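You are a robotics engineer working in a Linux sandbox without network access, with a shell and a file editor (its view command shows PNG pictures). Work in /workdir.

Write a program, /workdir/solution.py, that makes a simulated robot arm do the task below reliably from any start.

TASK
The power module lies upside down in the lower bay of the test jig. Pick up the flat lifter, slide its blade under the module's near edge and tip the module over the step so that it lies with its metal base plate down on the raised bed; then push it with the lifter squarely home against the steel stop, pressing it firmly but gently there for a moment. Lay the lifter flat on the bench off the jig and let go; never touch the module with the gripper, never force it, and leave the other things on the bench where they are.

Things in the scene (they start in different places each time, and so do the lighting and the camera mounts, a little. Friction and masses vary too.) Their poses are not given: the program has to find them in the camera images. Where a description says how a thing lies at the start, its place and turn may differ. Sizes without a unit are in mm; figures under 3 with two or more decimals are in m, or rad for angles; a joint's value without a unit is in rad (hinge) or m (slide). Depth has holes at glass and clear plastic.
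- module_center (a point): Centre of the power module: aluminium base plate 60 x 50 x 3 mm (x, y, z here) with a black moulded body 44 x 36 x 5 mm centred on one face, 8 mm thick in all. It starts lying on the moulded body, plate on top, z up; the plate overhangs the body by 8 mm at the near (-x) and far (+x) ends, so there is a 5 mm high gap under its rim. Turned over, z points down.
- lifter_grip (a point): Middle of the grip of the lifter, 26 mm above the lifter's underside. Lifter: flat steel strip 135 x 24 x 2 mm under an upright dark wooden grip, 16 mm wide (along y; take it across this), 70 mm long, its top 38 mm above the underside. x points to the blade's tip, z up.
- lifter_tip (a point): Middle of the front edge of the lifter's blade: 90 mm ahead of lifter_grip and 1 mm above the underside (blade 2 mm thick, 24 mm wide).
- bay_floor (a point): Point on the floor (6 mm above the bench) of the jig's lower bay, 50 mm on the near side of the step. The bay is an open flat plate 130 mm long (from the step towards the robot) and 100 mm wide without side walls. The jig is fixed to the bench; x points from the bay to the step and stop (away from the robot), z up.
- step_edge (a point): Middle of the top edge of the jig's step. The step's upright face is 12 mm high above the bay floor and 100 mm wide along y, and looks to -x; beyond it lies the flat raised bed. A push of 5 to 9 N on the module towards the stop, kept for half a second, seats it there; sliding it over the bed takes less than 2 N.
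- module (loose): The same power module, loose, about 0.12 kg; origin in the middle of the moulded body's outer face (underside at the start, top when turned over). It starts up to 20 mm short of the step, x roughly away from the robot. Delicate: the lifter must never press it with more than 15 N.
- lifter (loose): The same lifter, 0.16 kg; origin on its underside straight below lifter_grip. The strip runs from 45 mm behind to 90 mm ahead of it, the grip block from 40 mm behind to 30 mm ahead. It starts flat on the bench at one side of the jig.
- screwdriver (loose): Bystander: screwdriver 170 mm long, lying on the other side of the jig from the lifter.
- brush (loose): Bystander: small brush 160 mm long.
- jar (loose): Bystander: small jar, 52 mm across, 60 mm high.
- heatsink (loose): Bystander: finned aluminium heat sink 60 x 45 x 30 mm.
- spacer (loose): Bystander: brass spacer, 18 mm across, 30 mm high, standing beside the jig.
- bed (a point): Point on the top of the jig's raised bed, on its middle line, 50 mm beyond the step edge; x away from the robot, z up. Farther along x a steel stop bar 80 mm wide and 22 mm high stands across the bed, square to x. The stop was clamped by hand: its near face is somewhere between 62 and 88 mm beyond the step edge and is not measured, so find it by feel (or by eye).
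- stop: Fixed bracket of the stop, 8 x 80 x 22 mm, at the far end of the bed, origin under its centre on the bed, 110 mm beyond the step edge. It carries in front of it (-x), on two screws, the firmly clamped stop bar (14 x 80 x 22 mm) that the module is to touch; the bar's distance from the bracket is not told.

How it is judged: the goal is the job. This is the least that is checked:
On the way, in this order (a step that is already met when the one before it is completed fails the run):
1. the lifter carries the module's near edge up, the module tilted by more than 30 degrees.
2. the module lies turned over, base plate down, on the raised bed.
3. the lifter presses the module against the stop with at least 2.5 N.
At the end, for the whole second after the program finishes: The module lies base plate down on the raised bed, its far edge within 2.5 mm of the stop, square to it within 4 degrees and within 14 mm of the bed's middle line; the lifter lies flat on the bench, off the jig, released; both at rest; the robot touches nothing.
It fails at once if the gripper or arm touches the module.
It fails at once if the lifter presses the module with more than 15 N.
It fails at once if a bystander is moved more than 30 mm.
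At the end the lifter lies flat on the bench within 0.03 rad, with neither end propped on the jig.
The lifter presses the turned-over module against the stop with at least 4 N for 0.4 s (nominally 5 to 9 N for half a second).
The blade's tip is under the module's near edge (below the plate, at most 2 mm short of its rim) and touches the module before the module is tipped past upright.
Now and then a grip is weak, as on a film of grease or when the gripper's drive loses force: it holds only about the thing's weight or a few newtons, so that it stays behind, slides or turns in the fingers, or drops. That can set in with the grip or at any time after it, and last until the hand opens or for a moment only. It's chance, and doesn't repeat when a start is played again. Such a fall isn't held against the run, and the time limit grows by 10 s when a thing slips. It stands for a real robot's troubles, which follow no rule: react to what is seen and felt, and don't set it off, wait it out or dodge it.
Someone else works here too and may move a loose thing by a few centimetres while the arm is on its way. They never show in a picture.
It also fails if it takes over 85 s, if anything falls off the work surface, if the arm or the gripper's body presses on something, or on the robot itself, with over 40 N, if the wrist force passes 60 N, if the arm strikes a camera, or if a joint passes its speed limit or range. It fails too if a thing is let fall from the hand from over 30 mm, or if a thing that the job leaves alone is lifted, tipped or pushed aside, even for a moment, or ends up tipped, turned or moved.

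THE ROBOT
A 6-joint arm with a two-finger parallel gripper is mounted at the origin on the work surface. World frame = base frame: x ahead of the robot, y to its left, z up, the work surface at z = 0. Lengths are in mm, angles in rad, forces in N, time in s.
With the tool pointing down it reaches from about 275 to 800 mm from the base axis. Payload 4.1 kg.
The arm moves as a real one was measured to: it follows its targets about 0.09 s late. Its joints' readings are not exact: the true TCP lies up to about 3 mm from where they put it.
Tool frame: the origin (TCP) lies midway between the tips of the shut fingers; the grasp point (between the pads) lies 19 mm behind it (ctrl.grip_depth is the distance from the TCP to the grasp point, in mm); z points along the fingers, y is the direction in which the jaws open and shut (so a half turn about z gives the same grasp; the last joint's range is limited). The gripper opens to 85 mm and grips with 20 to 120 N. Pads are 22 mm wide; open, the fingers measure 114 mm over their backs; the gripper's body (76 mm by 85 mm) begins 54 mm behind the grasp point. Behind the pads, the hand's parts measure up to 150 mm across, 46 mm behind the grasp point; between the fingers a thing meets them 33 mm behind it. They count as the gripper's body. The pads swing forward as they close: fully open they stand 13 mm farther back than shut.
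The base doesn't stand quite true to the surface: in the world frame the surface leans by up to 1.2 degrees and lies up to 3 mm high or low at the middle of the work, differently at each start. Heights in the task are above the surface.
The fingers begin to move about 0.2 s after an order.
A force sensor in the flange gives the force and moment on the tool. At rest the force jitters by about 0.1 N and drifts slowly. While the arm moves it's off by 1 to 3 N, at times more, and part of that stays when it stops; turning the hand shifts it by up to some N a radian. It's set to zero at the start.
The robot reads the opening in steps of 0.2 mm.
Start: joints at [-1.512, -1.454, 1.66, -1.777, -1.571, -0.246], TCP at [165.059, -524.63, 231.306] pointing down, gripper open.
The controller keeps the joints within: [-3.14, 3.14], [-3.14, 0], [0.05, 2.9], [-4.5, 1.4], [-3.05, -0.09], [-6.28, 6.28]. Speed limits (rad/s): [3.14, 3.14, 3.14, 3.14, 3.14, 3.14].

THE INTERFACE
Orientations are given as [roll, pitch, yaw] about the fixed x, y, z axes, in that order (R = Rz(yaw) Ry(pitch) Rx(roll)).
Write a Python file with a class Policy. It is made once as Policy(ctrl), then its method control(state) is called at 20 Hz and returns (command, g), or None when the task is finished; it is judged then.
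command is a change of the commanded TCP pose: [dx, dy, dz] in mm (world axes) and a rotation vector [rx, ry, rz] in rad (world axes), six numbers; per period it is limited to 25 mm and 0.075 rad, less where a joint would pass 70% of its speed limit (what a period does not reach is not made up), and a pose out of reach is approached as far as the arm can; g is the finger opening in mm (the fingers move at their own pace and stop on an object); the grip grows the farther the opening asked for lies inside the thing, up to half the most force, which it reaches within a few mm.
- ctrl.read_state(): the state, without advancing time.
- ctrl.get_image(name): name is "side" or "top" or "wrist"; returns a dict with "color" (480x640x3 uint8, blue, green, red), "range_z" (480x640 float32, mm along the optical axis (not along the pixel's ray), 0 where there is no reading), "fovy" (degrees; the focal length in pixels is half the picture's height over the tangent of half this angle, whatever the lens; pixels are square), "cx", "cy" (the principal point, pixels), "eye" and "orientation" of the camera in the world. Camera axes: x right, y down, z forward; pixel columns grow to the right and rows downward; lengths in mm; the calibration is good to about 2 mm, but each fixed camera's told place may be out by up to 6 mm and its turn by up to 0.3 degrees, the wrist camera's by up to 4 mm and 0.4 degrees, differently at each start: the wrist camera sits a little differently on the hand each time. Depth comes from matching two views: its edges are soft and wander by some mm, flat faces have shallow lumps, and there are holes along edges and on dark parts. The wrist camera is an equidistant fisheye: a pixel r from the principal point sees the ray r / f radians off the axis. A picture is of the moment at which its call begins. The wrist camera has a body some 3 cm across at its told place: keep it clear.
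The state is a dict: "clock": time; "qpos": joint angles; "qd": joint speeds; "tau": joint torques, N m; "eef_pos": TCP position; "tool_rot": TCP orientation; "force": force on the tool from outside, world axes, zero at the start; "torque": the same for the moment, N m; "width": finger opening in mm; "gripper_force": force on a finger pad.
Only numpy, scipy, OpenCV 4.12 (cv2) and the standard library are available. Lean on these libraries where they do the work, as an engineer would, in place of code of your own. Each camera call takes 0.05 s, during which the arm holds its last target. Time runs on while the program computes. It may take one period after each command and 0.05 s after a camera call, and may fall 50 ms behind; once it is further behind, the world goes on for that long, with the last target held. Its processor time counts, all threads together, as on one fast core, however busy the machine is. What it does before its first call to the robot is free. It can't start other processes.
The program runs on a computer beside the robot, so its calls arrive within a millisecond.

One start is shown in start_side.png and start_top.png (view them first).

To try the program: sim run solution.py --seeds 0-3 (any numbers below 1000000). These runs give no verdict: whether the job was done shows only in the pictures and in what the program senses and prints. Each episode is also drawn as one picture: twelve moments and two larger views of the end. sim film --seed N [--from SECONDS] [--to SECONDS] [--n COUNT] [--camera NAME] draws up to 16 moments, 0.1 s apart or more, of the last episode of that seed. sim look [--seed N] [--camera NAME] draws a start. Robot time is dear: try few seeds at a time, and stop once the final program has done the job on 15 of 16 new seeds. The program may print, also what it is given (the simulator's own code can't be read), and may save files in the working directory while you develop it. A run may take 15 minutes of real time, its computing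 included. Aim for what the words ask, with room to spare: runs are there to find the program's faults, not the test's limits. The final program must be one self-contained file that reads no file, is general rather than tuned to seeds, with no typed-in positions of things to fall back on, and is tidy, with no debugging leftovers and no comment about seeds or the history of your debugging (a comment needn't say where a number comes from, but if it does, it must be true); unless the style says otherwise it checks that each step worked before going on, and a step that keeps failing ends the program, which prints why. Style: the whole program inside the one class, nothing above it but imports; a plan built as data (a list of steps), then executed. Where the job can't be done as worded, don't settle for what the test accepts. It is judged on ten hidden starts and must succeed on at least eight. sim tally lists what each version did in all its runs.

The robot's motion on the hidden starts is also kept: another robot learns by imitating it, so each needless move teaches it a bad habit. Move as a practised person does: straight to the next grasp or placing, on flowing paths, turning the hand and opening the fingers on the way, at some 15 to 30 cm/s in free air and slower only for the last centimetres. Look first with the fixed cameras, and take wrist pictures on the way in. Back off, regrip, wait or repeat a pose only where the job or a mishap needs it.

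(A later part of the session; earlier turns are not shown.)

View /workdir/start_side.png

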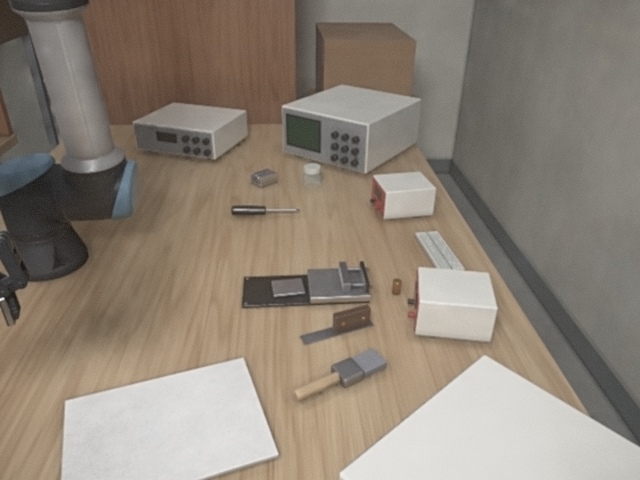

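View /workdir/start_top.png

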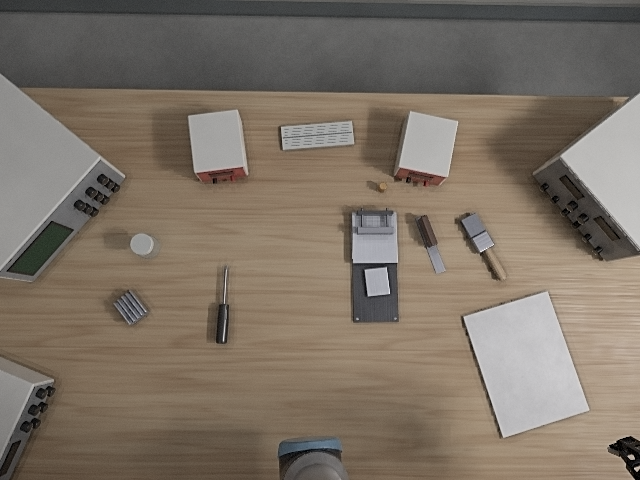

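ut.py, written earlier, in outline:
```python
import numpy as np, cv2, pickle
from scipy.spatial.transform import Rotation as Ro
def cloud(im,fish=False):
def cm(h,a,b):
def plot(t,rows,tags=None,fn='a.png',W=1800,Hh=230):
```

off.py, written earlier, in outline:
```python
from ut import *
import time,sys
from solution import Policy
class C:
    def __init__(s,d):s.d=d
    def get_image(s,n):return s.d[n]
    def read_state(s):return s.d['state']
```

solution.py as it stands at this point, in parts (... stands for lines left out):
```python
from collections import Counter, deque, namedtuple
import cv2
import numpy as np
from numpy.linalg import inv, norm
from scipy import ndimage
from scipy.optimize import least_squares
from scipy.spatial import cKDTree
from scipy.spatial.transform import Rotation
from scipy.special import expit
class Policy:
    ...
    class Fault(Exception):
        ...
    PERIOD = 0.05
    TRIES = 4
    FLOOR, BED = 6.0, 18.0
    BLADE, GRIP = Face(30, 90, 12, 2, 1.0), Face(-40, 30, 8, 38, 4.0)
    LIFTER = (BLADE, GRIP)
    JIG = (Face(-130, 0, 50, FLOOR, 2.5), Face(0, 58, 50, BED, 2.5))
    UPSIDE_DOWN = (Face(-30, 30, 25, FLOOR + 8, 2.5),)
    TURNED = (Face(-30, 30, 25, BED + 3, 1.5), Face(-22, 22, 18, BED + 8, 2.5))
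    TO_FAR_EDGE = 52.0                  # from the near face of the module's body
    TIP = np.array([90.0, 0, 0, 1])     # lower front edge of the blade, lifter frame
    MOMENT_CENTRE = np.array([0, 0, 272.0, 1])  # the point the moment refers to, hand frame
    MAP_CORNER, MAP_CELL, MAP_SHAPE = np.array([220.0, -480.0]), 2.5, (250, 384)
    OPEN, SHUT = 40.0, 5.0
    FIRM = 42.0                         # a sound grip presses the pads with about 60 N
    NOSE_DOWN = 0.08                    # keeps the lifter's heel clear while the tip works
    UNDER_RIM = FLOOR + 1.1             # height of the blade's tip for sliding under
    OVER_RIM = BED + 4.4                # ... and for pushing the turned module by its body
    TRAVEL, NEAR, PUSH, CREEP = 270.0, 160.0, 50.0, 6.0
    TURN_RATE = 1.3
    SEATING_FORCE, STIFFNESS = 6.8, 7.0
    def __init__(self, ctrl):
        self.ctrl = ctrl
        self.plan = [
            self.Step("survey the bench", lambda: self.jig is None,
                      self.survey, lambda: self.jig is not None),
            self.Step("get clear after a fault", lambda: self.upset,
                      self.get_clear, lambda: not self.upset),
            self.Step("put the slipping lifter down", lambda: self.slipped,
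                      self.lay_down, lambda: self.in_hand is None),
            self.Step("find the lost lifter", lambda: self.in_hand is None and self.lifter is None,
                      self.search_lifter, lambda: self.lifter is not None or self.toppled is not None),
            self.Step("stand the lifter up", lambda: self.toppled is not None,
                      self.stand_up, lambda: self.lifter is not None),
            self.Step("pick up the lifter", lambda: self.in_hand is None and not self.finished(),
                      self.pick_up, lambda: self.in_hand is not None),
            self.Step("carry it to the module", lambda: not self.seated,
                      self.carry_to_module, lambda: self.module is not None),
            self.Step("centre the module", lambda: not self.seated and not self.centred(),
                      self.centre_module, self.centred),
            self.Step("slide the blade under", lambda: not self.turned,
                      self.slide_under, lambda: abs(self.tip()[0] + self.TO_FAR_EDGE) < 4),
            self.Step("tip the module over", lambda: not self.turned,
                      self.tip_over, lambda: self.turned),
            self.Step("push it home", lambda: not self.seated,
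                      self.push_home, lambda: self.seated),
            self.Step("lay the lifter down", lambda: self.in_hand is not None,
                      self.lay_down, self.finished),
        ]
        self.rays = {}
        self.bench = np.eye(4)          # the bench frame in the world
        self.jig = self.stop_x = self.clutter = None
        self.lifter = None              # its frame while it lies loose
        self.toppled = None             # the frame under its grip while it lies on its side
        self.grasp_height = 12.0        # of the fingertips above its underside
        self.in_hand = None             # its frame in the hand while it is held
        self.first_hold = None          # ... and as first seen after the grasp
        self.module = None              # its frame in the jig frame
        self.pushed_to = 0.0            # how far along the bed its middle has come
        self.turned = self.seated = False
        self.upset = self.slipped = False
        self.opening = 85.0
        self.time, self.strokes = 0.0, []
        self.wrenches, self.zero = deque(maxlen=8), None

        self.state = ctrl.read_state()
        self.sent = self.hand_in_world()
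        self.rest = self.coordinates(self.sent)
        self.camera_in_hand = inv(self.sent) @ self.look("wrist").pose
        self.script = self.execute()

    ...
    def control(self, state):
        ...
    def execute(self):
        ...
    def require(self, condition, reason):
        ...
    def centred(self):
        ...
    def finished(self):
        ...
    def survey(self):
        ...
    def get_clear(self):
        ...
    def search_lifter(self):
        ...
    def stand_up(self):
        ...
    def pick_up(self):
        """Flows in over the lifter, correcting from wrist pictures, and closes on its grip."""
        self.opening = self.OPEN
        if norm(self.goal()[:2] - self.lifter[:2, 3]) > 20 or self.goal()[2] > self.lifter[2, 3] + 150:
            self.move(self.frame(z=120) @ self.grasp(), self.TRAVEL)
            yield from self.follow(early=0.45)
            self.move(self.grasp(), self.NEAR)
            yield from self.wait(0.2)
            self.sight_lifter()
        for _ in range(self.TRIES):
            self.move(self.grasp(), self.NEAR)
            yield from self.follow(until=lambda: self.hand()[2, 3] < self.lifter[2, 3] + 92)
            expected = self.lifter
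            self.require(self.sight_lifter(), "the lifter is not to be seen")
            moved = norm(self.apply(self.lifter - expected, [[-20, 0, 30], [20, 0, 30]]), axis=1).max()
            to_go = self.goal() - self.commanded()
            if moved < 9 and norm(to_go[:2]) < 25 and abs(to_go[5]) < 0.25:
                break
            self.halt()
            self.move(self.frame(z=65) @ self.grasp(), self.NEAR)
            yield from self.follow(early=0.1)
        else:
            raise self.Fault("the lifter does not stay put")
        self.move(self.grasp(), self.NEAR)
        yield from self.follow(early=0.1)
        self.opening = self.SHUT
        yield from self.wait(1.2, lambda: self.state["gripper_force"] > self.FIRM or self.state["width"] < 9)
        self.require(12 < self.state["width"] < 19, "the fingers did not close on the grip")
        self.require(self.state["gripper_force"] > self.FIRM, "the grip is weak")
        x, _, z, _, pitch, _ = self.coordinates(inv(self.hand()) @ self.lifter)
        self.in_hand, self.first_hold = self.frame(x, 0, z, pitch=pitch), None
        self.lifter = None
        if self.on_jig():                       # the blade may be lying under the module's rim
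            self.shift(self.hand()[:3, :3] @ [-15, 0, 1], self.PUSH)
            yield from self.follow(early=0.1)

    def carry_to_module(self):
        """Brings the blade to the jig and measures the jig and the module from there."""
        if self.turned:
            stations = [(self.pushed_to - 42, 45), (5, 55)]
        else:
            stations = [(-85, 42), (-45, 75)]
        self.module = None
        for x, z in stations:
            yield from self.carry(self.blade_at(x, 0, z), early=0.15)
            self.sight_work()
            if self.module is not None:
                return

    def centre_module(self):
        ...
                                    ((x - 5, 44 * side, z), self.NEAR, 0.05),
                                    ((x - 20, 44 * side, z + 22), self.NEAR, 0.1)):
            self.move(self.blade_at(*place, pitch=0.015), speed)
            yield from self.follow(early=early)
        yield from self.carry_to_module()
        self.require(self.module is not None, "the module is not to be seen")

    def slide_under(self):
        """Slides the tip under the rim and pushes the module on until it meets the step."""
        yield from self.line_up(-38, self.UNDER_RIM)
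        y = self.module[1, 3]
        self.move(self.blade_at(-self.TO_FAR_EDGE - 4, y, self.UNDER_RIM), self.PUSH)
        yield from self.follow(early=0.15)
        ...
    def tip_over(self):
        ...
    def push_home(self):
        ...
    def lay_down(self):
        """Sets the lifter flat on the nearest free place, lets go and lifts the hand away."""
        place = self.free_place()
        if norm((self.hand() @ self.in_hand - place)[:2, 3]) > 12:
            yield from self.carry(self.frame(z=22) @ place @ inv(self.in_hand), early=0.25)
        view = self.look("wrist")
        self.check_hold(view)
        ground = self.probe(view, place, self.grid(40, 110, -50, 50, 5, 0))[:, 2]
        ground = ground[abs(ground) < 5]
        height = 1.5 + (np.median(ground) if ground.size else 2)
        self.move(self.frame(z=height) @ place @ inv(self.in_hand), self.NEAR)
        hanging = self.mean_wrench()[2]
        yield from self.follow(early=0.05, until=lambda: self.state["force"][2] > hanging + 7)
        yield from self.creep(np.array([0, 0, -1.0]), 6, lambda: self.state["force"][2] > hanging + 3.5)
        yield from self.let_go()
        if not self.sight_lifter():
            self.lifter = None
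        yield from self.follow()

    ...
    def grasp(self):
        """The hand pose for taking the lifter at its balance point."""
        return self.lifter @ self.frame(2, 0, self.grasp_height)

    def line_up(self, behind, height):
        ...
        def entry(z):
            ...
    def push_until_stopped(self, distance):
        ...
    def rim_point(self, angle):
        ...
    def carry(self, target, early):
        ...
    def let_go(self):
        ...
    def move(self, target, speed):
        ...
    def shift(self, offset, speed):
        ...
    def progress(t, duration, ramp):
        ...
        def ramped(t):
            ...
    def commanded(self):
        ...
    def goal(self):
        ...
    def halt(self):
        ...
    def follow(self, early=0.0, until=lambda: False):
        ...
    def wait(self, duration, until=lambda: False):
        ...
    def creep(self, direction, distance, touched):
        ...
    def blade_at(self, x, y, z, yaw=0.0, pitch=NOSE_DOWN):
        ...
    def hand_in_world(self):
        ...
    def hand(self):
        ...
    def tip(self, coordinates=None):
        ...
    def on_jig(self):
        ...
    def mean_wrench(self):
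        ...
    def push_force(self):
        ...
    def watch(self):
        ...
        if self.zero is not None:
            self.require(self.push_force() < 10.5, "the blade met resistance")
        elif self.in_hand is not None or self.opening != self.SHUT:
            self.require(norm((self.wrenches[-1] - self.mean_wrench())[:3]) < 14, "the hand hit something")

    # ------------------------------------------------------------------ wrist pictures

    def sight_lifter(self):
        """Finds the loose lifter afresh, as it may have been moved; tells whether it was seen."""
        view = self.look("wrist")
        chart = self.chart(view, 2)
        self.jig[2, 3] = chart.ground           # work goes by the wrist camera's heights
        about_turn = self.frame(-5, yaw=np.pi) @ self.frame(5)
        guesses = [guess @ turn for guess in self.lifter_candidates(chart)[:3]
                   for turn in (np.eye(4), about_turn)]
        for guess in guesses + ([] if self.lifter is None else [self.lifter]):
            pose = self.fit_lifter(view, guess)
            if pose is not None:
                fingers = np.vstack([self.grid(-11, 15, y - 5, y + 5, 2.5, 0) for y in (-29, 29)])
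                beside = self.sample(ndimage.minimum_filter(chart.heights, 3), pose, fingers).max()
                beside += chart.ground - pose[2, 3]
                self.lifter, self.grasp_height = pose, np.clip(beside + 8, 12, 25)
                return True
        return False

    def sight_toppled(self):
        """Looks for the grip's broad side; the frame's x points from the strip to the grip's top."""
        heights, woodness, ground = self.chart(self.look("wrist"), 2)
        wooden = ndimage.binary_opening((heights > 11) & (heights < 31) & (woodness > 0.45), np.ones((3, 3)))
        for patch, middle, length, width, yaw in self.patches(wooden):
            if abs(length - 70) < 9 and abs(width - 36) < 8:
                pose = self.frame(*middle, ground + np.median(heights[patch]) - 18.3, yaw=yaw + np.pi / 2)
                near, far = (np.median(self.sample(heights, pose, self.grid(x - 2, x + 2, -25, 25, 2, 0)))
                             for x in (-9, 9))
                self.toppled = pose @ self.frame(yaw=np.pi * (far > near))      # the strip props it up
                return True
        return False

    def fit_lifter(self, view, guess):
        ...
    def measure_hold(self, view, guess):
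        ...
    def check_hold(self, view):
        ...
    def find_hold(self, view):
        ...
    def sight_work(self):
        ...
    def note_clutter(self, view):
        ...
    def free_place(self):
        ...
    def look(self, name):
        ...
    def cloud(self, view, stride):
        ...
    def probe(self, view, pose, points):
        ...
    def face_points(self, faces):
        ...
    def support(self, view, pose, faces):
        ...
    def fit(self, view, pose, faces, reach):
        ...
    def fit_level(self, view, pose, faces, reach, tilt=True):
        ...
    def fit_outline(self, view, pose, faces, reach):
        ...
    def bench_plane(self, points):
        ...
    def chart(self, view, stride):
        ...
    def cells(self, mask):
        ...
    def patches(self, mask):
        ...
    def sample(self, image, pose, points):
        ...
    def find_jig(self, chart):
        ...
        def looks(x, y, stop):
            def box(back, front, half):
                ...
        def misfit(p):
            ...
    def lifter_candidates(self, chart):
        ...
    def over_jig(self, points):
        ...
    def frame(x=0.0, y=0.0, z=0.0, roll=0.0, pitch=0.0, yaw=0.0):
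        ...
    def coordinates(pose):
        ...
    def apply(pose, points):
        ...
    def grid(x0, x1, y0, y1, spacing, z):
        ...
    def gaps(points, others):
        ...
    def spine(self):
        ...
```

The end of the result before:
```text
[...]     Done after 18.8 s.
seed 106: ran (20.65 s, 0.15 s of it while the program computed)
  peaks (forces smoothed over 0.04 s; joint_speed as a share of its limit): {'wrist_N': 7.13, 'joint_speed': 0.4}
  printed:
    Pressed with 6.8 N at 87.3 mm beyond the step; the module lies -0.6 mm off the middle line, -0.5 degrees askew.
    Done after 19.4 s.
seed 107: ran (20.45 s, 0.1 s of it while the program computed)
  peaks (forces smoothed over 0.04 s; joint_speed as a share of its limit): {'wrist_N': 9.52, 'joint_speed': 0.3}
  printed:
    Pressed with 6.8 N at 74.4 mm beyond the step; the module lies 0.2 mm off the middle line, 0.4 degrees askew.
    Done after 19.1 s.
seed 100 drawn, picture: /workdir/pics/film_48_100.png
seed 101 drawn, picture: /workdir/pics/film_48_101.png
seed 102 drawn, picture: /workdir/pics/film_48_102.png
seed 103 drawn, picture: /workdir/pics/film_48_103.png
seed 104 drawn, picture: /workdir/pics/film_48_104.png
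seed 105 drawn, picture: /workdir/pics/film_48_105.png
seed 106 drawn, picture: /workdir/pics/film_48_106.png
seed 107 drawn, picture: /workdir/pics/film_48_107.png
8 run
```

```bash
cd /workdir; sim run solution.py --seeds 108-115 | grep -v drawn; python3 -c "
import cv2,glob,numpy as np
F=[sorted(glob.glob('pics/film_*_%d.png'%s))[-1] for s in range(100,116)]
T=[]
for s,f in zip(range(100,116),F):
    i=cv2.imread(f)[675:,:600].copy();cv2.putText(i,str(s),(500,30),0,.9,(0,255,255),2);T.append(cv2.resize(i,(480,360)))
cv2.imwrite('a.png',np.vstack([np.hstack(T[i:i+4]) for i in range(0,16,4)]))"
```

View /workdir/a.png

```text
seed 108: ran (19.65 s, 0.1 s of it while the program computed)
  peaks (forces smoothed over 0.04 s; joint_speed as a share of its limit): {'wrist_N': 6.85, 'joint_speed': 0.53}; upsets: ['lifter was moved 27 mm at 1.8 s']
  printed:
    Pressed with 6.8 N at 67.7 mm beyond the step; the module lies 0.2 mm off the middle line, -0.2 degrees askew.
    Done after 18.4 s.
seed 109: ran (20.53 s, 0.13 s of it while the program computed)
  peaks (forces smoothed over 0.04 s; joint_speed as a share of its limit): {'wrist_N': 6.86, 'joint_speed': 0.51}
  printed:
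    Pressed with 6.8 N at 77.2 mm beyond the step; the module lies -4.4 mm off the middle line, 0.1 degrees askew.
    Done after 19.2 s.
seed 110: ran (18.18 s, 0.13 s of it while the program computed)
  peaks (forces smoothed over 0.04 s; joint_speed as a share of its limit): {'wrist_N': 6.72, 'joint_speed': 0.34}
  printed:
    Pressed with 6.7 N at 67.8 mm beyond the step; the module lies -6.3 mm off the middle line, 0.4 degrees askew.
    Done after 16.9 s.
seed 111: ran (20.52 s, 0.12 s of it while the program computed)
  peaks (forces smoothed over 0.04 s; joint_speed as a share of its limit): {'wrist_N': 6.92, 'joint_speed': 0.55}
  printed:
    Pressed with 6.9 N at 81.3 mm beyond the step; the module lies 2.4 mm off the middle line, 0.1 degrees askew.
    Done after 19.2 s.
seed 112: ran (19.37 s, 0.12 s of it while the program computed)
  peaks (forces smoothed over 0.04 s; joint_speed as a share of its limit): {'wrist_N': 6.27, 'joint_speed': 0.25}
  printed:
    Pressed with 6.7 N at 63.9 mm beyond the step; the module lies 4.4 mm off the middle line, -0.1 degrees askew.
    Done after 18.1 s.
seed 113: ran (19.32 s, 0.07 s of it while the program computed)
  peaks (forces smoothed over 0.04 s; joint_speed as a share of its limit): {'wrist_N': 6.69, 'joint_speed': 0.52}
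  printed:
    Pressed with 6.9 N at 73.8 mm beyond the step; the module lies 0.5 mm off the middle line, -0.3 degrees askew.
    Done after 18.0 s.
seed 114: ran (19.53 s, 0.08 s of it while the program computed)
  peaks (forces smoothed over 0.04 s; joint_speed as a share of its limit): {'wrist_N': 7.91, 'joint_speed': 0.53}
  printed:
    Pressed with 6.9 N at 77.2 mm beyond the step; the module lies -0.5 mm off the middle line, -0.1 degrees askew.
    Done after 18.2 s.
seed 115: ran (18.33 s, 0.13 s of it while the program computed)
  peaks (forces smoothed over 0.04 s; joint_speed as a share of its limit): {'wrist_N': 7.74, 'joint_speed': 0.45}
  printed:
    Pressed with 6.8 N at 61.7 mm beyond the step; the module lies 0.3 mm off the middle line, -0.2 degrees askew.
    Done after 17.0 s.
8 run
```

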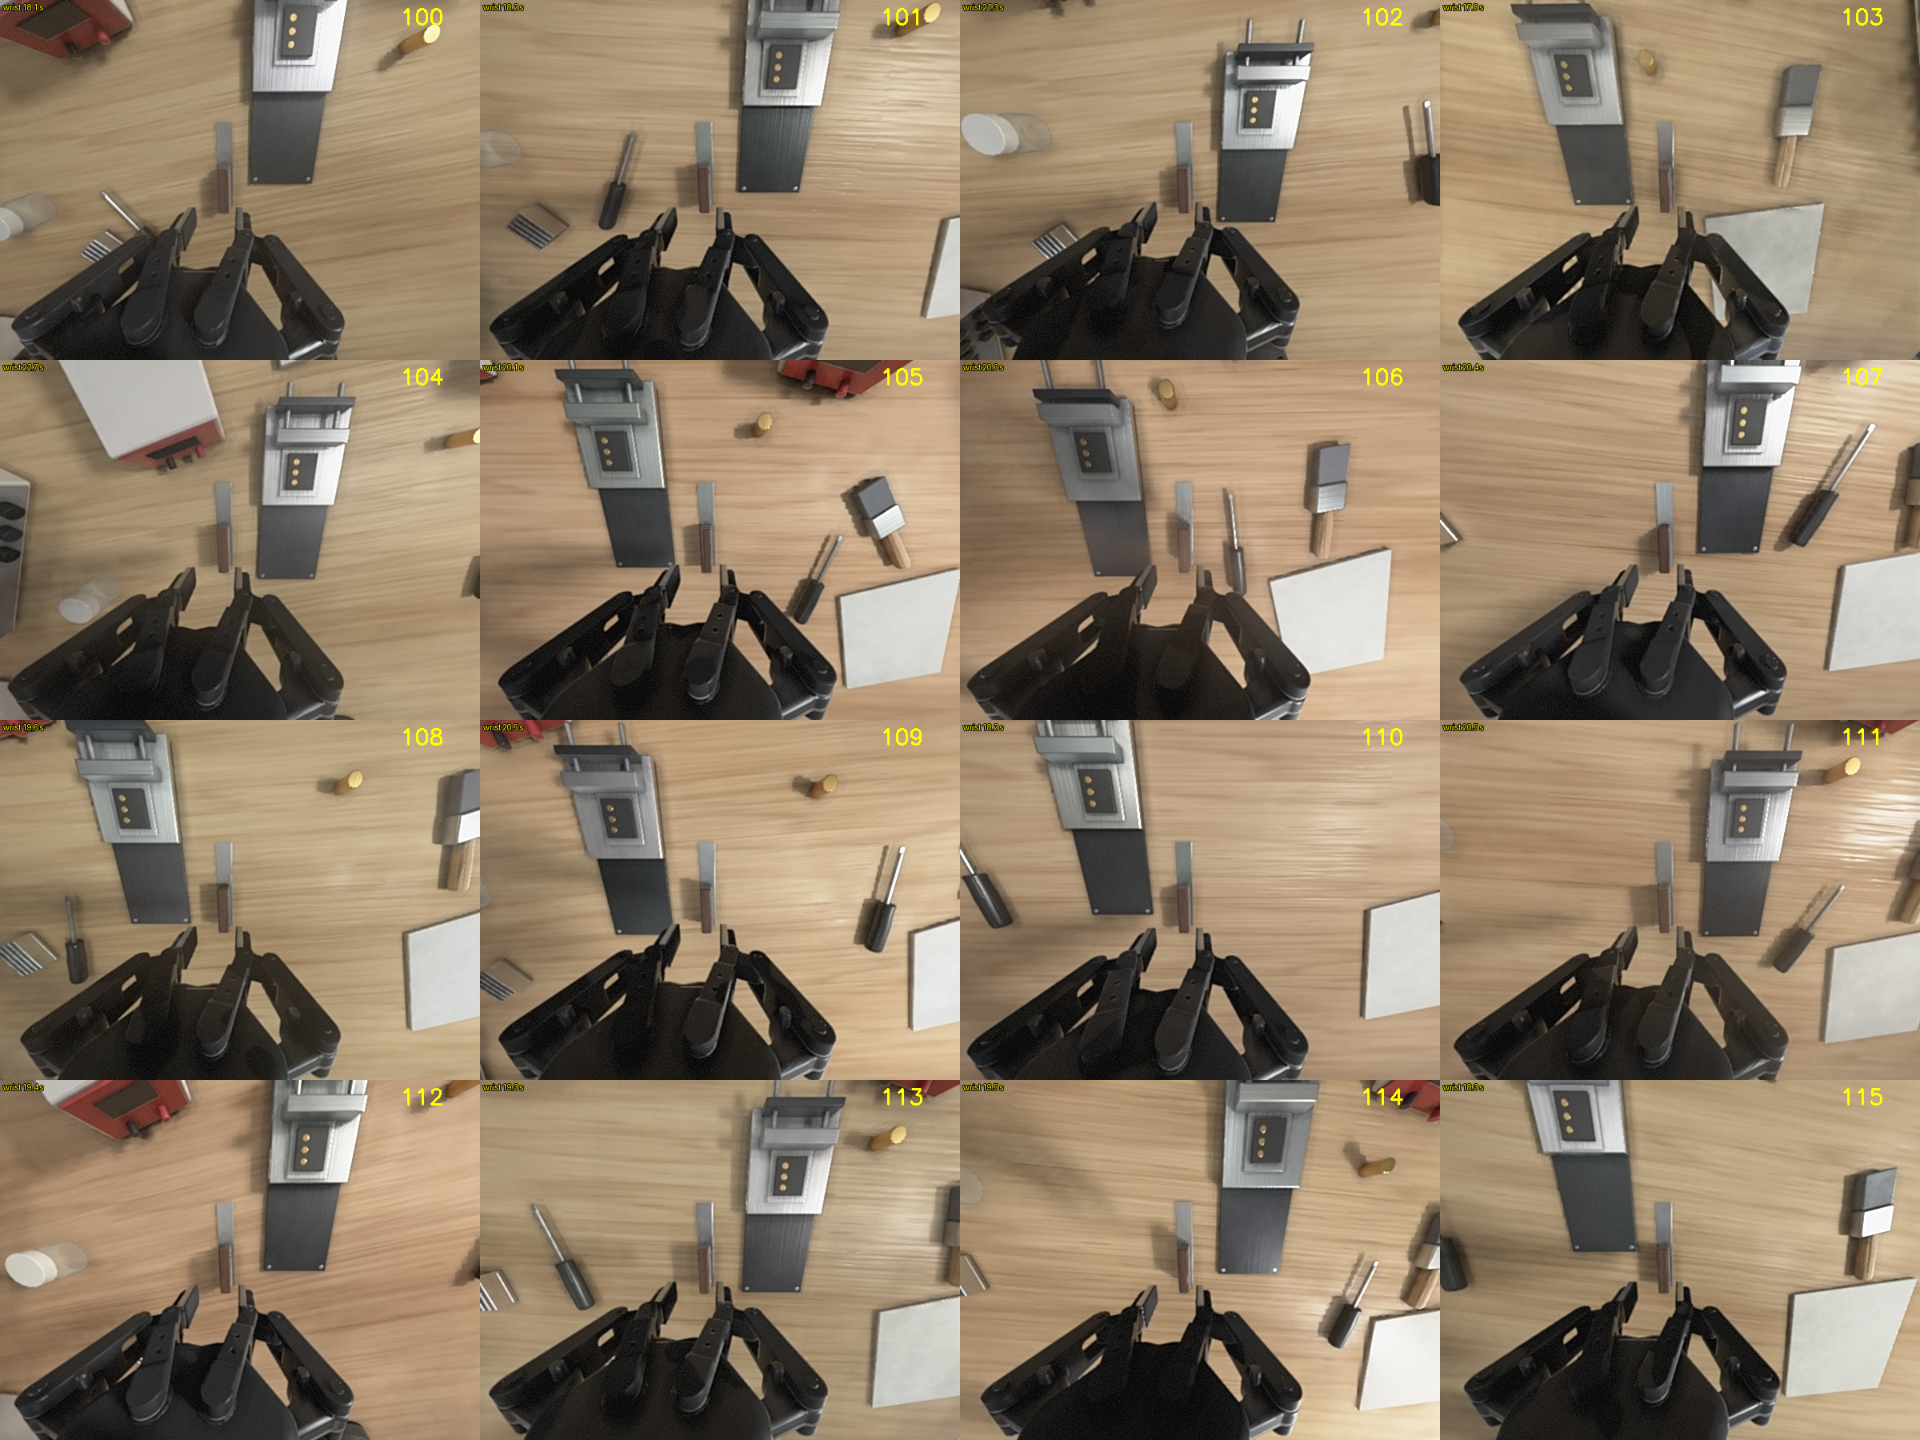

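```bash
cd /workdir; python3 -c "
import cv2,glob,numpy as np
T=[]
for s in range(100,116):
    i=cv2.imread(sorted(glob.glob('pics/film_*_%d.png'%s))[-1]);a=i[:225,:300];b=i[450:675,900:]
    g=lambda x:cv2.cvtColor(x,cv2.COLOR_BGR2GRAY)
    T.append(cv2.resize(np.dstack([g(b),g(b),g(a)])[40:215,60:260],None,fx=2.3,fy=2.3,interpolation=cv2.INTER_CUBIC))
cv2.imwrite('a.png',np.vstack([np.hstack(T[i:i+4]) for i in range(0,16,4)]))"; sim tally | tail -n 12
```

View /workdir/a.png

```text
version 13, i1.py: 1 runs, on seeds 7; peak wrist force 7 N, highest fall 2 mm, largest shift of a thing to be left alone 0 mm
version 14, i2.py: 1 runs, on seeds 13; peak wrist force 7 N, highest fall 20 mm, largest shift of a thing to be left alone 0 mm
version 15, i2.py: 1 runs, on seeds 13; peak wrist force 7 N, highest fall 24 mm, largest shift of a thing to be left alone 0 mm
version 16, i2.py: 2 runs, on seeds 6,14; peak wrist force 8 N, highest fall 11 mm, largest shift of a thing to be left alone 0 mm
version 17, i2.py: 1 runs, on seeds 6; peak wrist force 67 N, highest fall 0 mm, largest shift of a thing to be left alone 0 mm
version 18, i2.py: 1 runs, on seeds 6; peak wrist force 12 N, highest fall 2 mm, largest shift of a thing to be left alone 0 mm
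version 19, i1.py: 1 runs, on seeds 15; peak wrist force 7 N, highest fall 2 mm, largest shift of a thing to be left alone 0 mm
version 20, i1.py: 1 runs, on seeds 15; peak wrist force 7 N, highest fall 2 mm, largest shift of a thing to be left alone 0 mm
version 21, i2.py: 1 runs, on seeds 16; peak wrist force 6 N, highest fall 2 mm, largest shift of a thing to be left alone 0 mm
version 22, i1.py: 1 runs, on seeds 15; peak wrist force 7 N, highest fall 2 mm, largest shift of a thing to be left alone 0 mm
version 23, i2.py: 1 runs, on seeds 16; peak wrist force 7 N, highest fall 2 mm, largest shift of a thing to be left alone 0 mm
version 24, solution.py as it stands: 16 runs, on seeds 100-115; peak wrist force 10 N, highest fall 2 mm, largest shift of a thing to be left alone 9 mm
```

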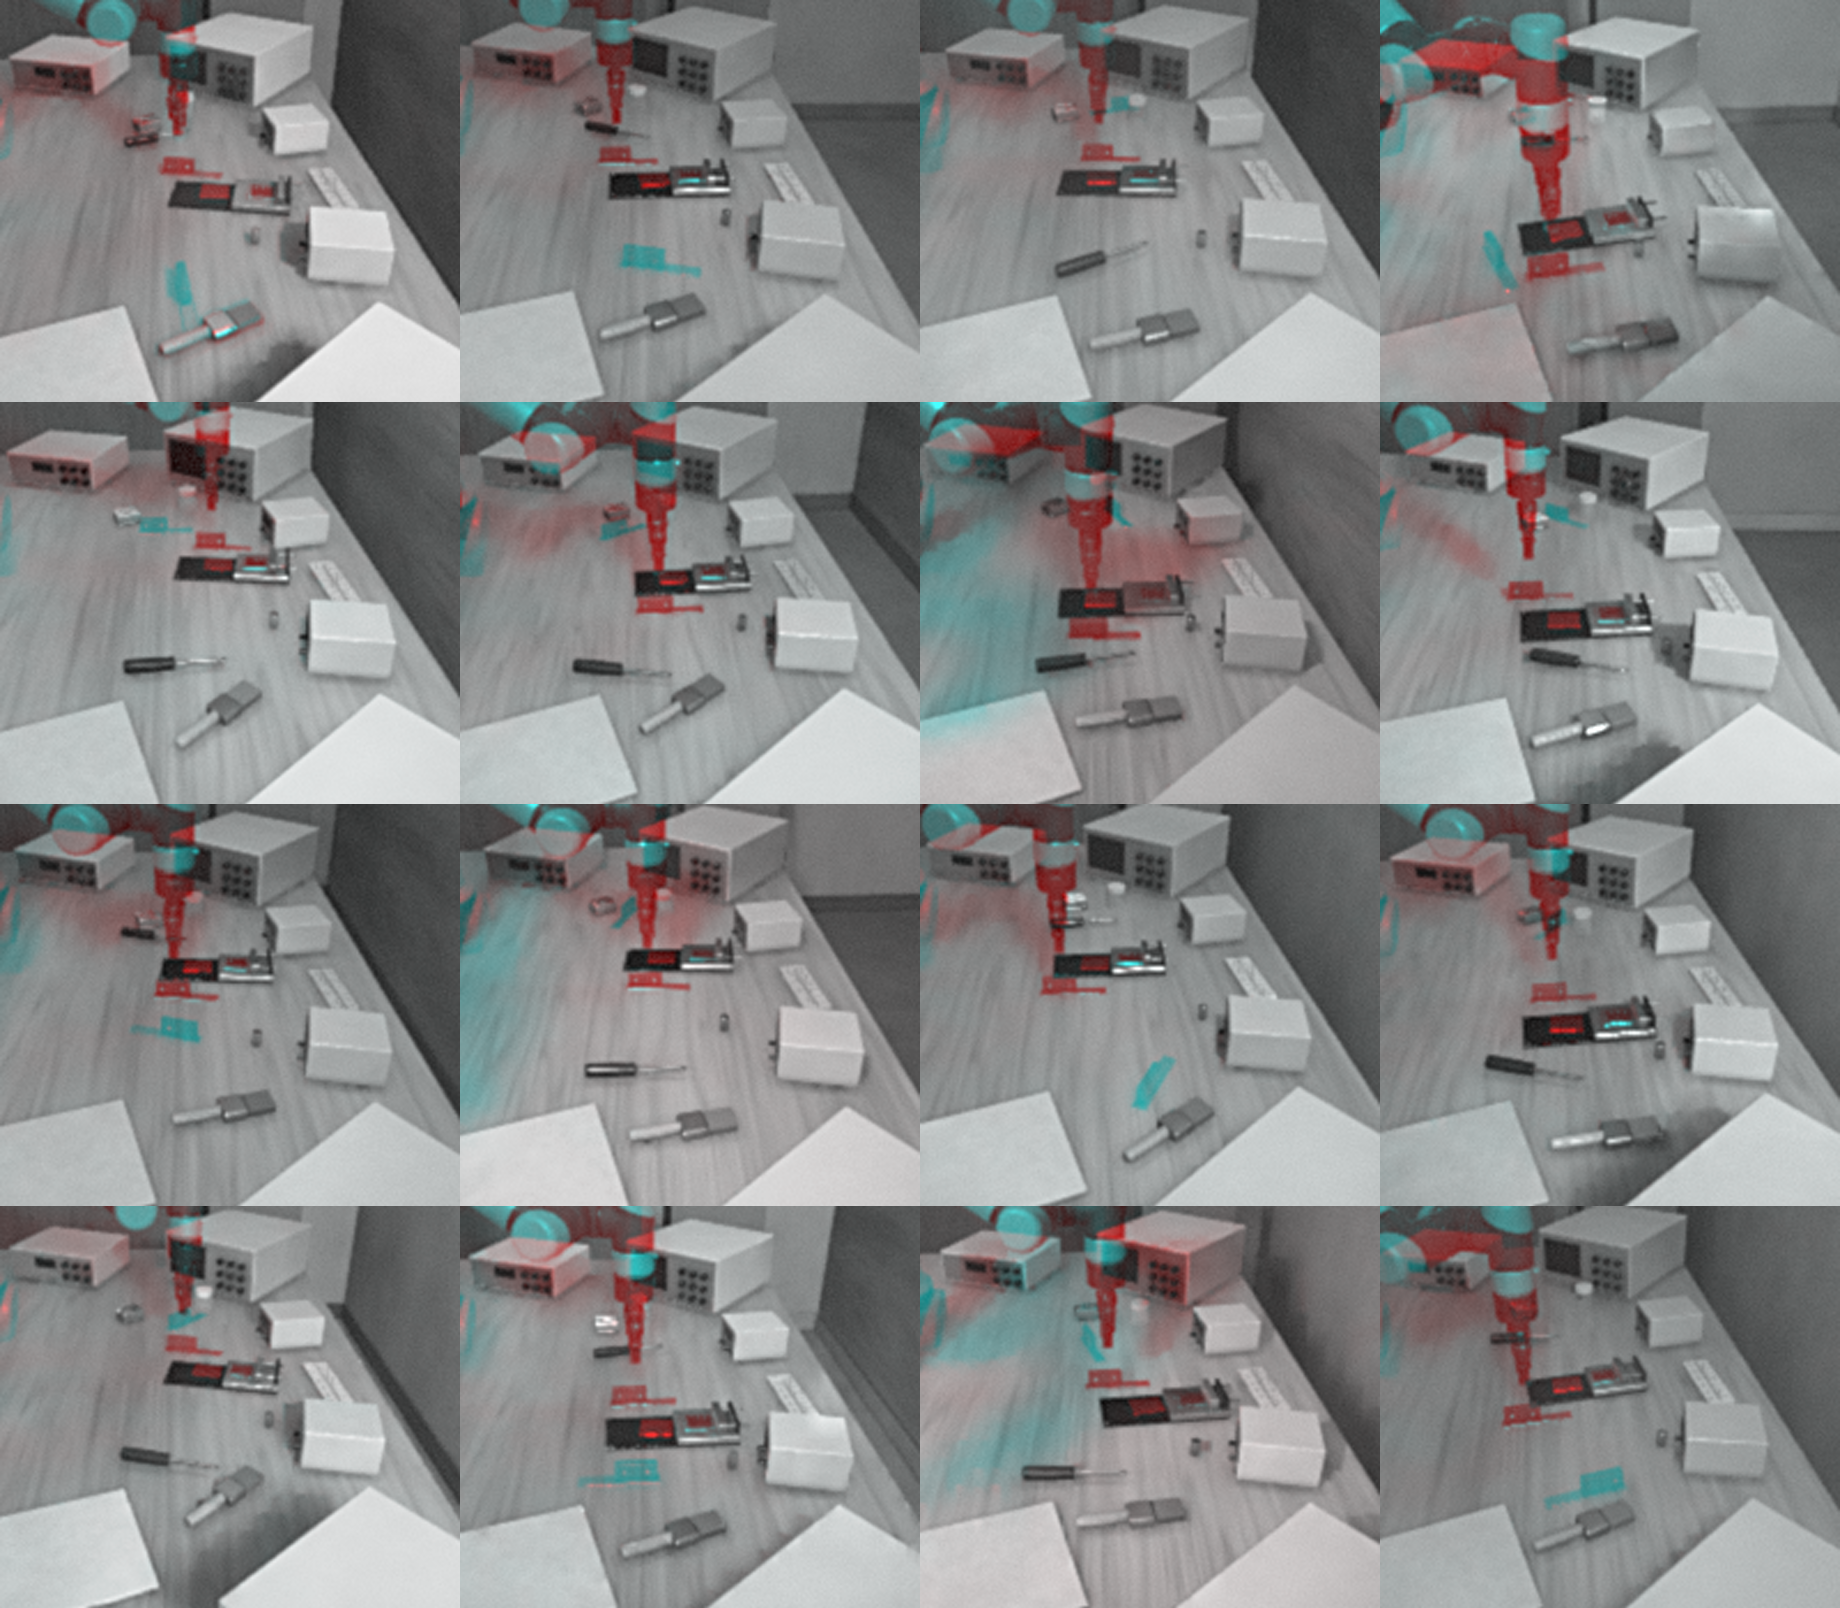

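```bash
cd /workdir; sim tally | cut -c1-200 | head -14; sim film --seed 100 --from 2.0 --to 4.6 --n 16 --camera wrist; cat solution.py dbg_tail.py > dbg.py; cat >> dbg.py <<'E'
_B2=Policy
class Policy(_B2):
    def __init__(s,c):
        super().__init__(c);del s.plan[7:]
E
sim run dbg.py --seeds 100
```

```text
versions 1-12: 28 runs
version 13, i1.py: 1 runs, on seeds 7; peak wrist force 7 N, highest fall 2 mm, largest shift of a thing to be left alone 0 mm
version 14, i2.py: 1 runs, on seeds 13; peak wrist force 7 N, highest fall 20 mm, largest shift of a thing to be left alone 0 mm
version 15, i2.py: 1 runs, on seeds 13; peak wrist force 7 N, highest fall 24 mm, largest shift of a thing to be left alone 0 mm
version 16, i2.py: 2 runs, on seeds 6,14; peak wrist force 8 N, highest fall 11 mm, largest shift of a thing to be left alone 0 mm
version 17, i2.py: 1 runs, on seeds 6; peak wrist force 67 N, highest fall 0 mm, largest shift of a thing to be left alone 0 mm
version 18, i2.py: 1 runs, on seeds 6; peak wrist force 12 N, highest fall 2 mm, largest shift of a thing to be left alone 0 mm
version 19, i1.py: 1 runs, on seeds 15; peak wrist force 7 N, highest fall 2 mm, largest shift of a thing to be left alone 0 mm
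version 20, i1.py: 1 runs, on seeds 15; peak wrist force 7 N, highest fall 2 mm, largest shift of a thing to be left alone 0 mm
version 21, i2.py: 1 runs, on seeds 16; peak wrist force 6 N, highest fall 2 mm, largest shift of a thing to be left alone 0 mm
version 22, i1.py: 1 runs, on seeds 15; peak wrist force 7 N, highest fall 2 mm, largest shift of a thing to be left alone 0 mm
version 23, i2.py: 1 runs, on seeds 16; peak wrist force 7 N, highest fall 2 mm, largest shift of a thing to be left alone 0 mm
version 24, solution.py as it stands: 16 runs, on seeds 100-115; peak wrist force 10 N, highest fall 2 mm, largest shift of a thing to be left alone 9 mm
picture: /workdir/pics/part_4_100.png
seed 100: ran (6.82 s, 0.12 s of it while the program computed)
  peaks (forces smoothed over 0.04 s; joint_speed as a share of its limit): {'wrist_N': 3.08, 'joint_speed': 0.23}
  printed:
     2.1 lifter [524.85, -295.36, -0.47, 0.01, 0.0, -1.44] hand z 135 12.0
     2.5 lifter [525.36, -294.93, -0.58, 0.0, 0.0, -1.44] hand z 84 12.0
     5.5 carry_to_module hold [-3.1, 1.05, -11.82] jig [631.61, -13.95, 1.12] [0.23, -0.26, -11.29] mod [-40.71, 4.59, 3.54] False tip [-78.29, -18.06, 40.98]
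    Done after 5.5 s.
     log r631_-13
seed 100 drawn, picture: /workdir/pics/film_57_100.png
1 run
```

```bash
cd /workdir; python3 -c "
from ut import *
log,ims,B,jig=load('r631_-13')
k=[2,3,4]
cv2.imwrite('b.png',np.vstack([np.hstack([ims[i][2]['color'] for i in k]),np.hstack([cm(((cloud(ims[i][2],1)-B[:3,3])@B[:3,:3])[...,2],-5,40) for i in k])]))
"
```

View /workdir/b.png

View /workdir/pics/part_4_100.png

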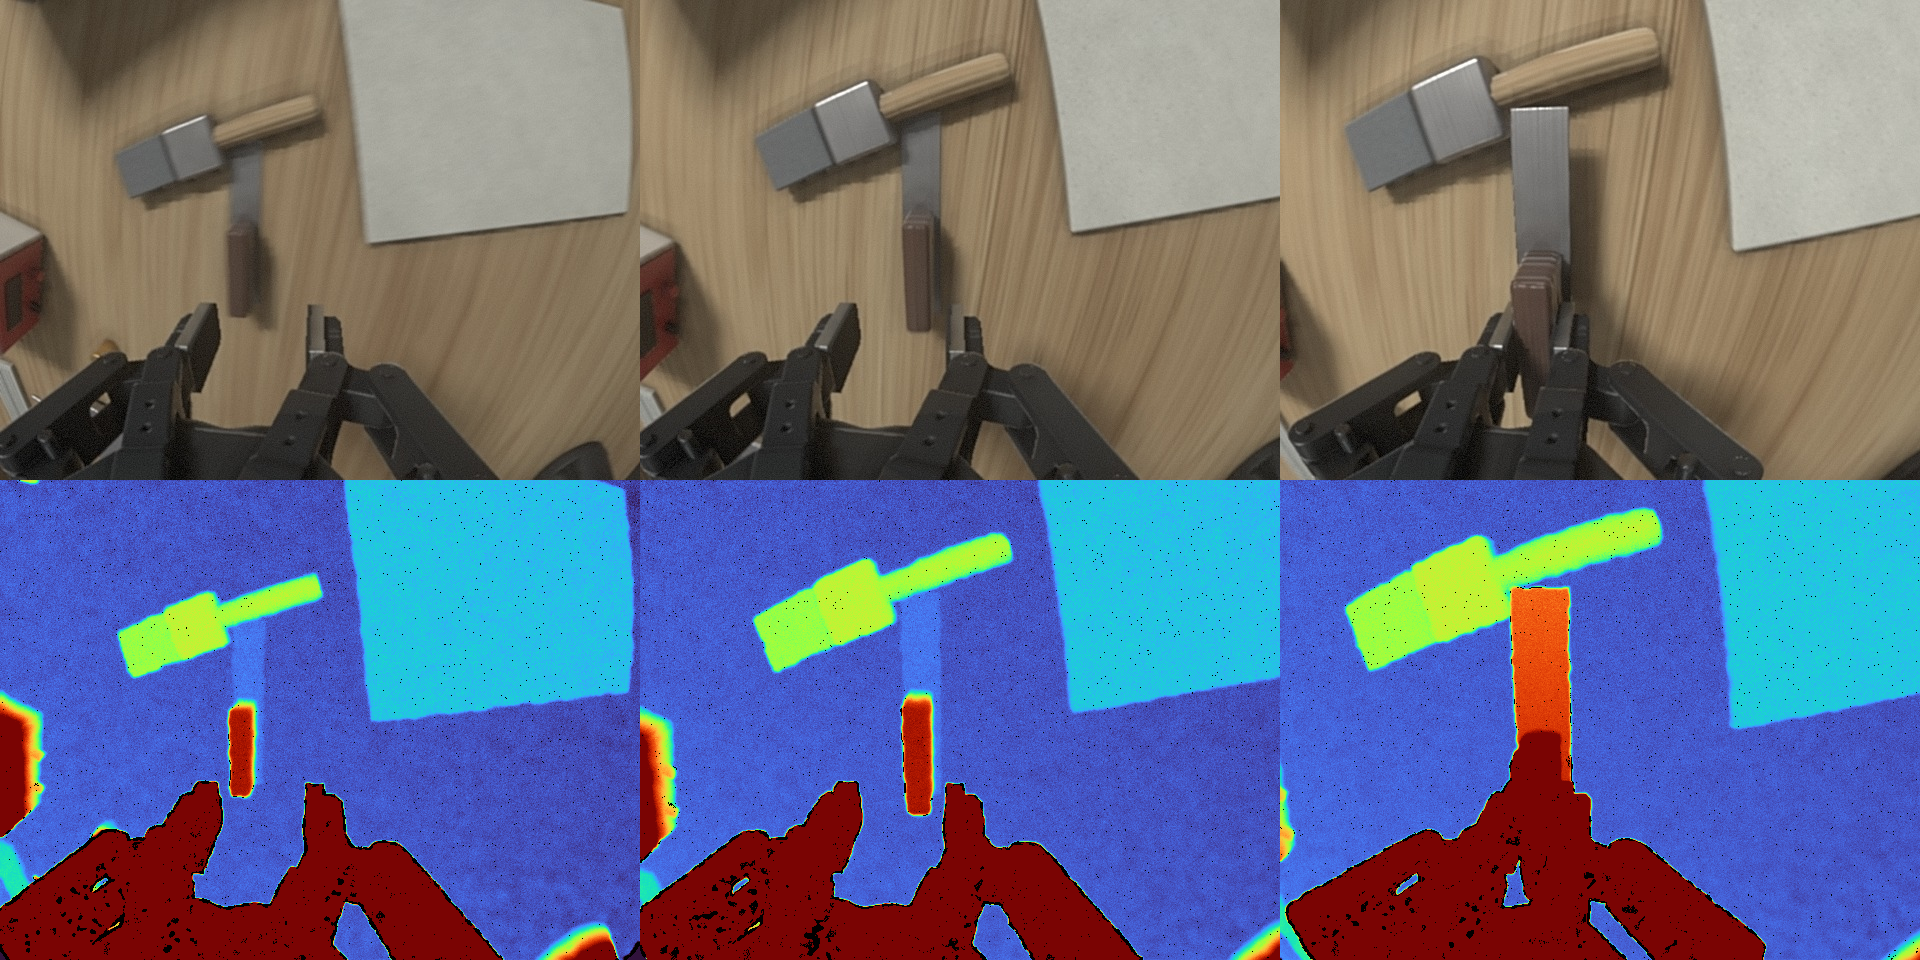

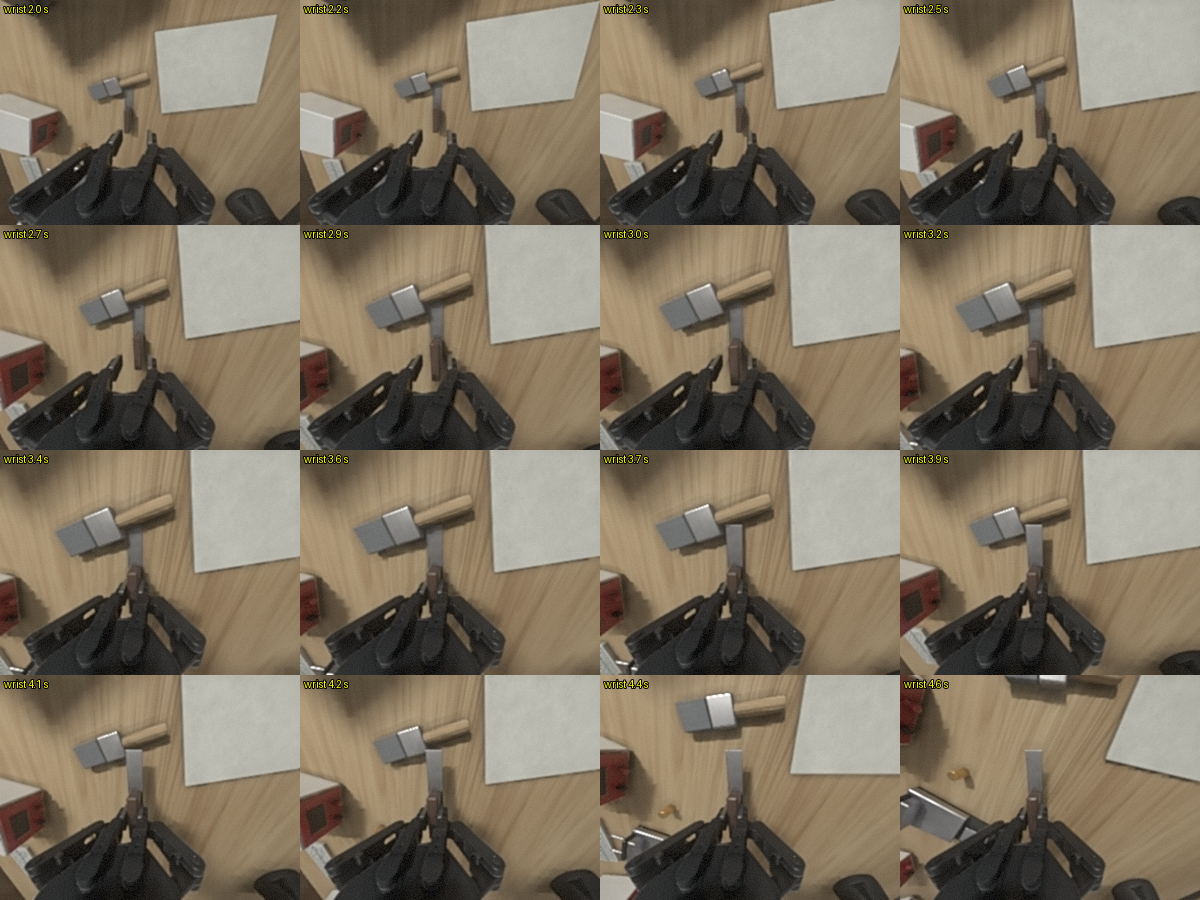

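```bash
cd /workdir; python3 - <<'E'
s=open('solution.py').read()
def rep(a,b):
    global s
    assert s.count(a)==1,(a,s.count(a));s=s.replace(a,b)
def cut(a,b,new):
    global s
    i=s.index(a);j=s.index(b,i);s=s[:i]+new+s[j:]
rep('''        self.camera_in_hand = inv(self.sent) @ self.look("wrist").pose
''','''        view = self.look("wrist")
        self.camera_in_hand = inv(self.sent) @ view.pose
        self.jaw_middle = self.measure_jaws(view)
''')
rep('''    def sight_lifter(self):''','''    def measure_jaws(self, view):
        """The hand's y at which the camera, which sits a little off, sees the middle of the jaws."""
        hand = view.pose @ inv(self.camera_in_hand)
        half = self.state["width"] / 2
        pads = [self.grid(-5, 5, 22, 38, 1, y)[:, [0, 2, 1]] for y in (-half, half)]
        middle = np.mean([np.nanmedian(self.probe(view, hand, pad)[:, 1]) for pad in pads])
        return middle if abs(middle) < 6 else 0.0

    def sight_lifter(self):''')
rep("self.frame(2, 0, self.grasp_height)","self.frame(2, -self.jaw_middle, self.grasp_height)")
rep("self.frame(x, 0, z, pitch=pitch), None","self.frame(x, self.jaw_middle, z, pitch=pitch), None")
cut("                fingers = np.vstack([self.grid(-11","                return True","""                self.lifter = pose
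                self.plan_grasp(chart)
""")
rep('''    def sight_toppled(self):''','''    def plan_grasp(self, chart):
        """Keeps the fingertips above what lies beside the grip, and notes what overhangs the blade."""
        def standing(points, heights):
            top = self.sample(heights, self.lifter, points) + chart.ground
            return top - self.apply(self.lifter, points)[:, 2]

        fingers = np.vstack([self.grid(-11, 15, y - 5, y + 5, 2.5, 0) for y in (-29, 29)])
        self.grasp_height = np.clip(standing(fingers, ndimage.minimum_filter(chart.heights, 3)).max() + 8, 12, 25)
        blade = self.grid(48, 96, -16, 16, 2, self.BLADE.height)
        self.draw_out = (102 - blade[standing(blade, chart.heights) > 4, 0]).max(initial=0)

    def sight_toppled(self):''')
rep('''        self.grasp_height = np.clip(standing(fingers, ndimage.minimum_filter(chart.heights, 3)).max() + 8, 12, 25)
''','''        beside = standing(fingers, ndimage.minimum_filter(chart.heights, 3)).max()
        self.grasp_height = np.clip(beside + 8, 12, 25)
''')
cut("        if self.on_jig():                       # the blade","\n    def carry_to_module",'''        if self.draw_out > 0:
            self.shift(self.hand()[:3, :3] @ [-self.draw_out, 0, 0.5], self.NEAR)
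            yield from self.follow(early=0.1)
''')
rep("        self.in_hand = None             #","        self.draw_out = 0.0             # how far it must slide back before it is free to rise\n        self.in_hand = None             #")
open('solution.py','w').write(s)
E
cat > t7.py <<'E'
from off import *
import glob
for fn in sorted(glob.glob('log/r*.pkl')):
    try:log,ims,B,jig=load(fn[4:-4])
    except Exception as e:continue
    d=dict(wrist=ims[0][2],top=ims[1][2],state=ims[0][3]);p=Policy(C(d));list(p.survey());out=[]
    for t in ims[2:4]:
        d['wrist']=t[2];p.state=t[3];out.append((p.sight_lifter(),round(p.draw_out),round(p.grasp_height)))
    t=[t for t in ims if t[0]=='slide_under' or t[0]=='carry_to_module'][-1];d['wrist']=t[2];p.state=t[3]
    p.in_hand=p.frame(-2,0,-12);p.find_hold(p.look('wrist'))
    print(fn,round(p.jaw_middle,2),round(p.in_hand[1,3],2),out)
E
python3 t7.py
```

```text
log/r530_-30.pkl 2.31 2.49 [(True, 12, 12), (True, 12, 12)]
log/r537_43.pkl 1.82 1.45 [(True, 0, 12), (True, 0, 12)]
log/r563_74.pkl 0.13 -0.08 [(True, 0, 12), (True, 0, 12)]
log/r569_117.pkl 1.36 0.58 [(True, 0, 12), (True, 0, 12)]
log/r570_76.pkl -0.02 -0.31 [(True, 0, 12), (True, 0, 12)]
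log/r590_47.pkl -0.9 -0.96 [(True, 0, 12), (True, 0, 12)]
log/r605_1.pkl 2.77 4.1 [(True, 0, 12), (True, 0, 12)]
log/r618_58.pkl 3.92 4.38 [(True, 0, 12), (True, 0, 12)]
log/r625_28.pkl 0.55 0.09 [(True, 0, 12), (True, 0, 12)]
log/r630_6.pkl -0.12 0.53 [(True, 0, 12), (False, 0, 12)]
log/r631_-13.pkl 1.71 0.91 [(True, 32, 12), (True, 32, 12)]
log/r631_-55.pkl 2.99 3.54 [(True, 0, 12), (True, 0, 12)]
```

```bash
cd /workdir; python3 - <<'E'
s=open('solution.py').read()
a="        self.draw_out = (102 - blade[standing(blade, chart.heights) > 4, 0]).max(initial=0)\n"
assert a in s
s=s.replace(a,'''        covered = (102 - blade[standing(blade, chart.heights) > 4, 0]).max(initial=0)
        on_jig = self.over_jig(self.apply(self.lifter, self.spine())).any()
        x, y, _ = self.apply(inv(self.lifter), self.clutter[~(self.over_jig(self.clutter) & on_jig)]).T
        room_behind = (-50 - x[(x < -45) & (abs(y) < 18)]).min(initial=np.inf)
        self.draw_out = min(covered, room_behind)
''')
open('solution.py','w').write(s)
E
awk 'length>110' solution.py; sim run solution.py --seeds 100 | grep -v drawn;  sim run solution.py --seeds 7 | grep -v drawn; sim tally | tail -n 2
```

```text
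seed 100: ran (18.42 s, 0.12 s of it while the program computed)
  peaks (forces smoothed over 0.04 s; joint_speed as a share of its limit): {'wrist_N': 6.81, 'joint_speed': 0.26}
  printed:
    Pressed with 6.8 N at 86.9 mm beyond the step; the module lies 1.0 mm off the middle line, -0.6 degrees askew.
    Done after 17.1 s.
1 run
seed 7: ran (25.79 s, 0.09 s of it while the program computed)
  peaks (forces smoothed over 0.04 s; joint_speed as a share of its limit): {'wrist_N': 7.95, 'joint_speed': 0.3}
  printed:
    At 3.9 s, could not carry it to the module: the grip has gone weak.
    At 4.4 s, could not put the slipping lifter down: the lifter has left the fingers.
    At 8.4 s, could not carry it to the module: the grip has gone weak.
    At 8.7 s, could not put the slipping lifter down: the lifter has left the fingers.
    Pressed with 6.9 N at 69.6 mm beyond the step; the module lies -5.6 mm off the middle line, 0.2 degrees askew.
    Done after 24.5 s.
1 run
version 25, dbg.py: 1 runs, on seeds 100; peak wrist force 3 N, highest fall 0 mm, largest shift of a thing to be left alone 9 mm
version 26, solution.py as it stands: 2 runs, on seeds 7,100; peak wrist force 8 N, highest fall 18 mm, largest shift of a thing to be left alone 0 mm
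```

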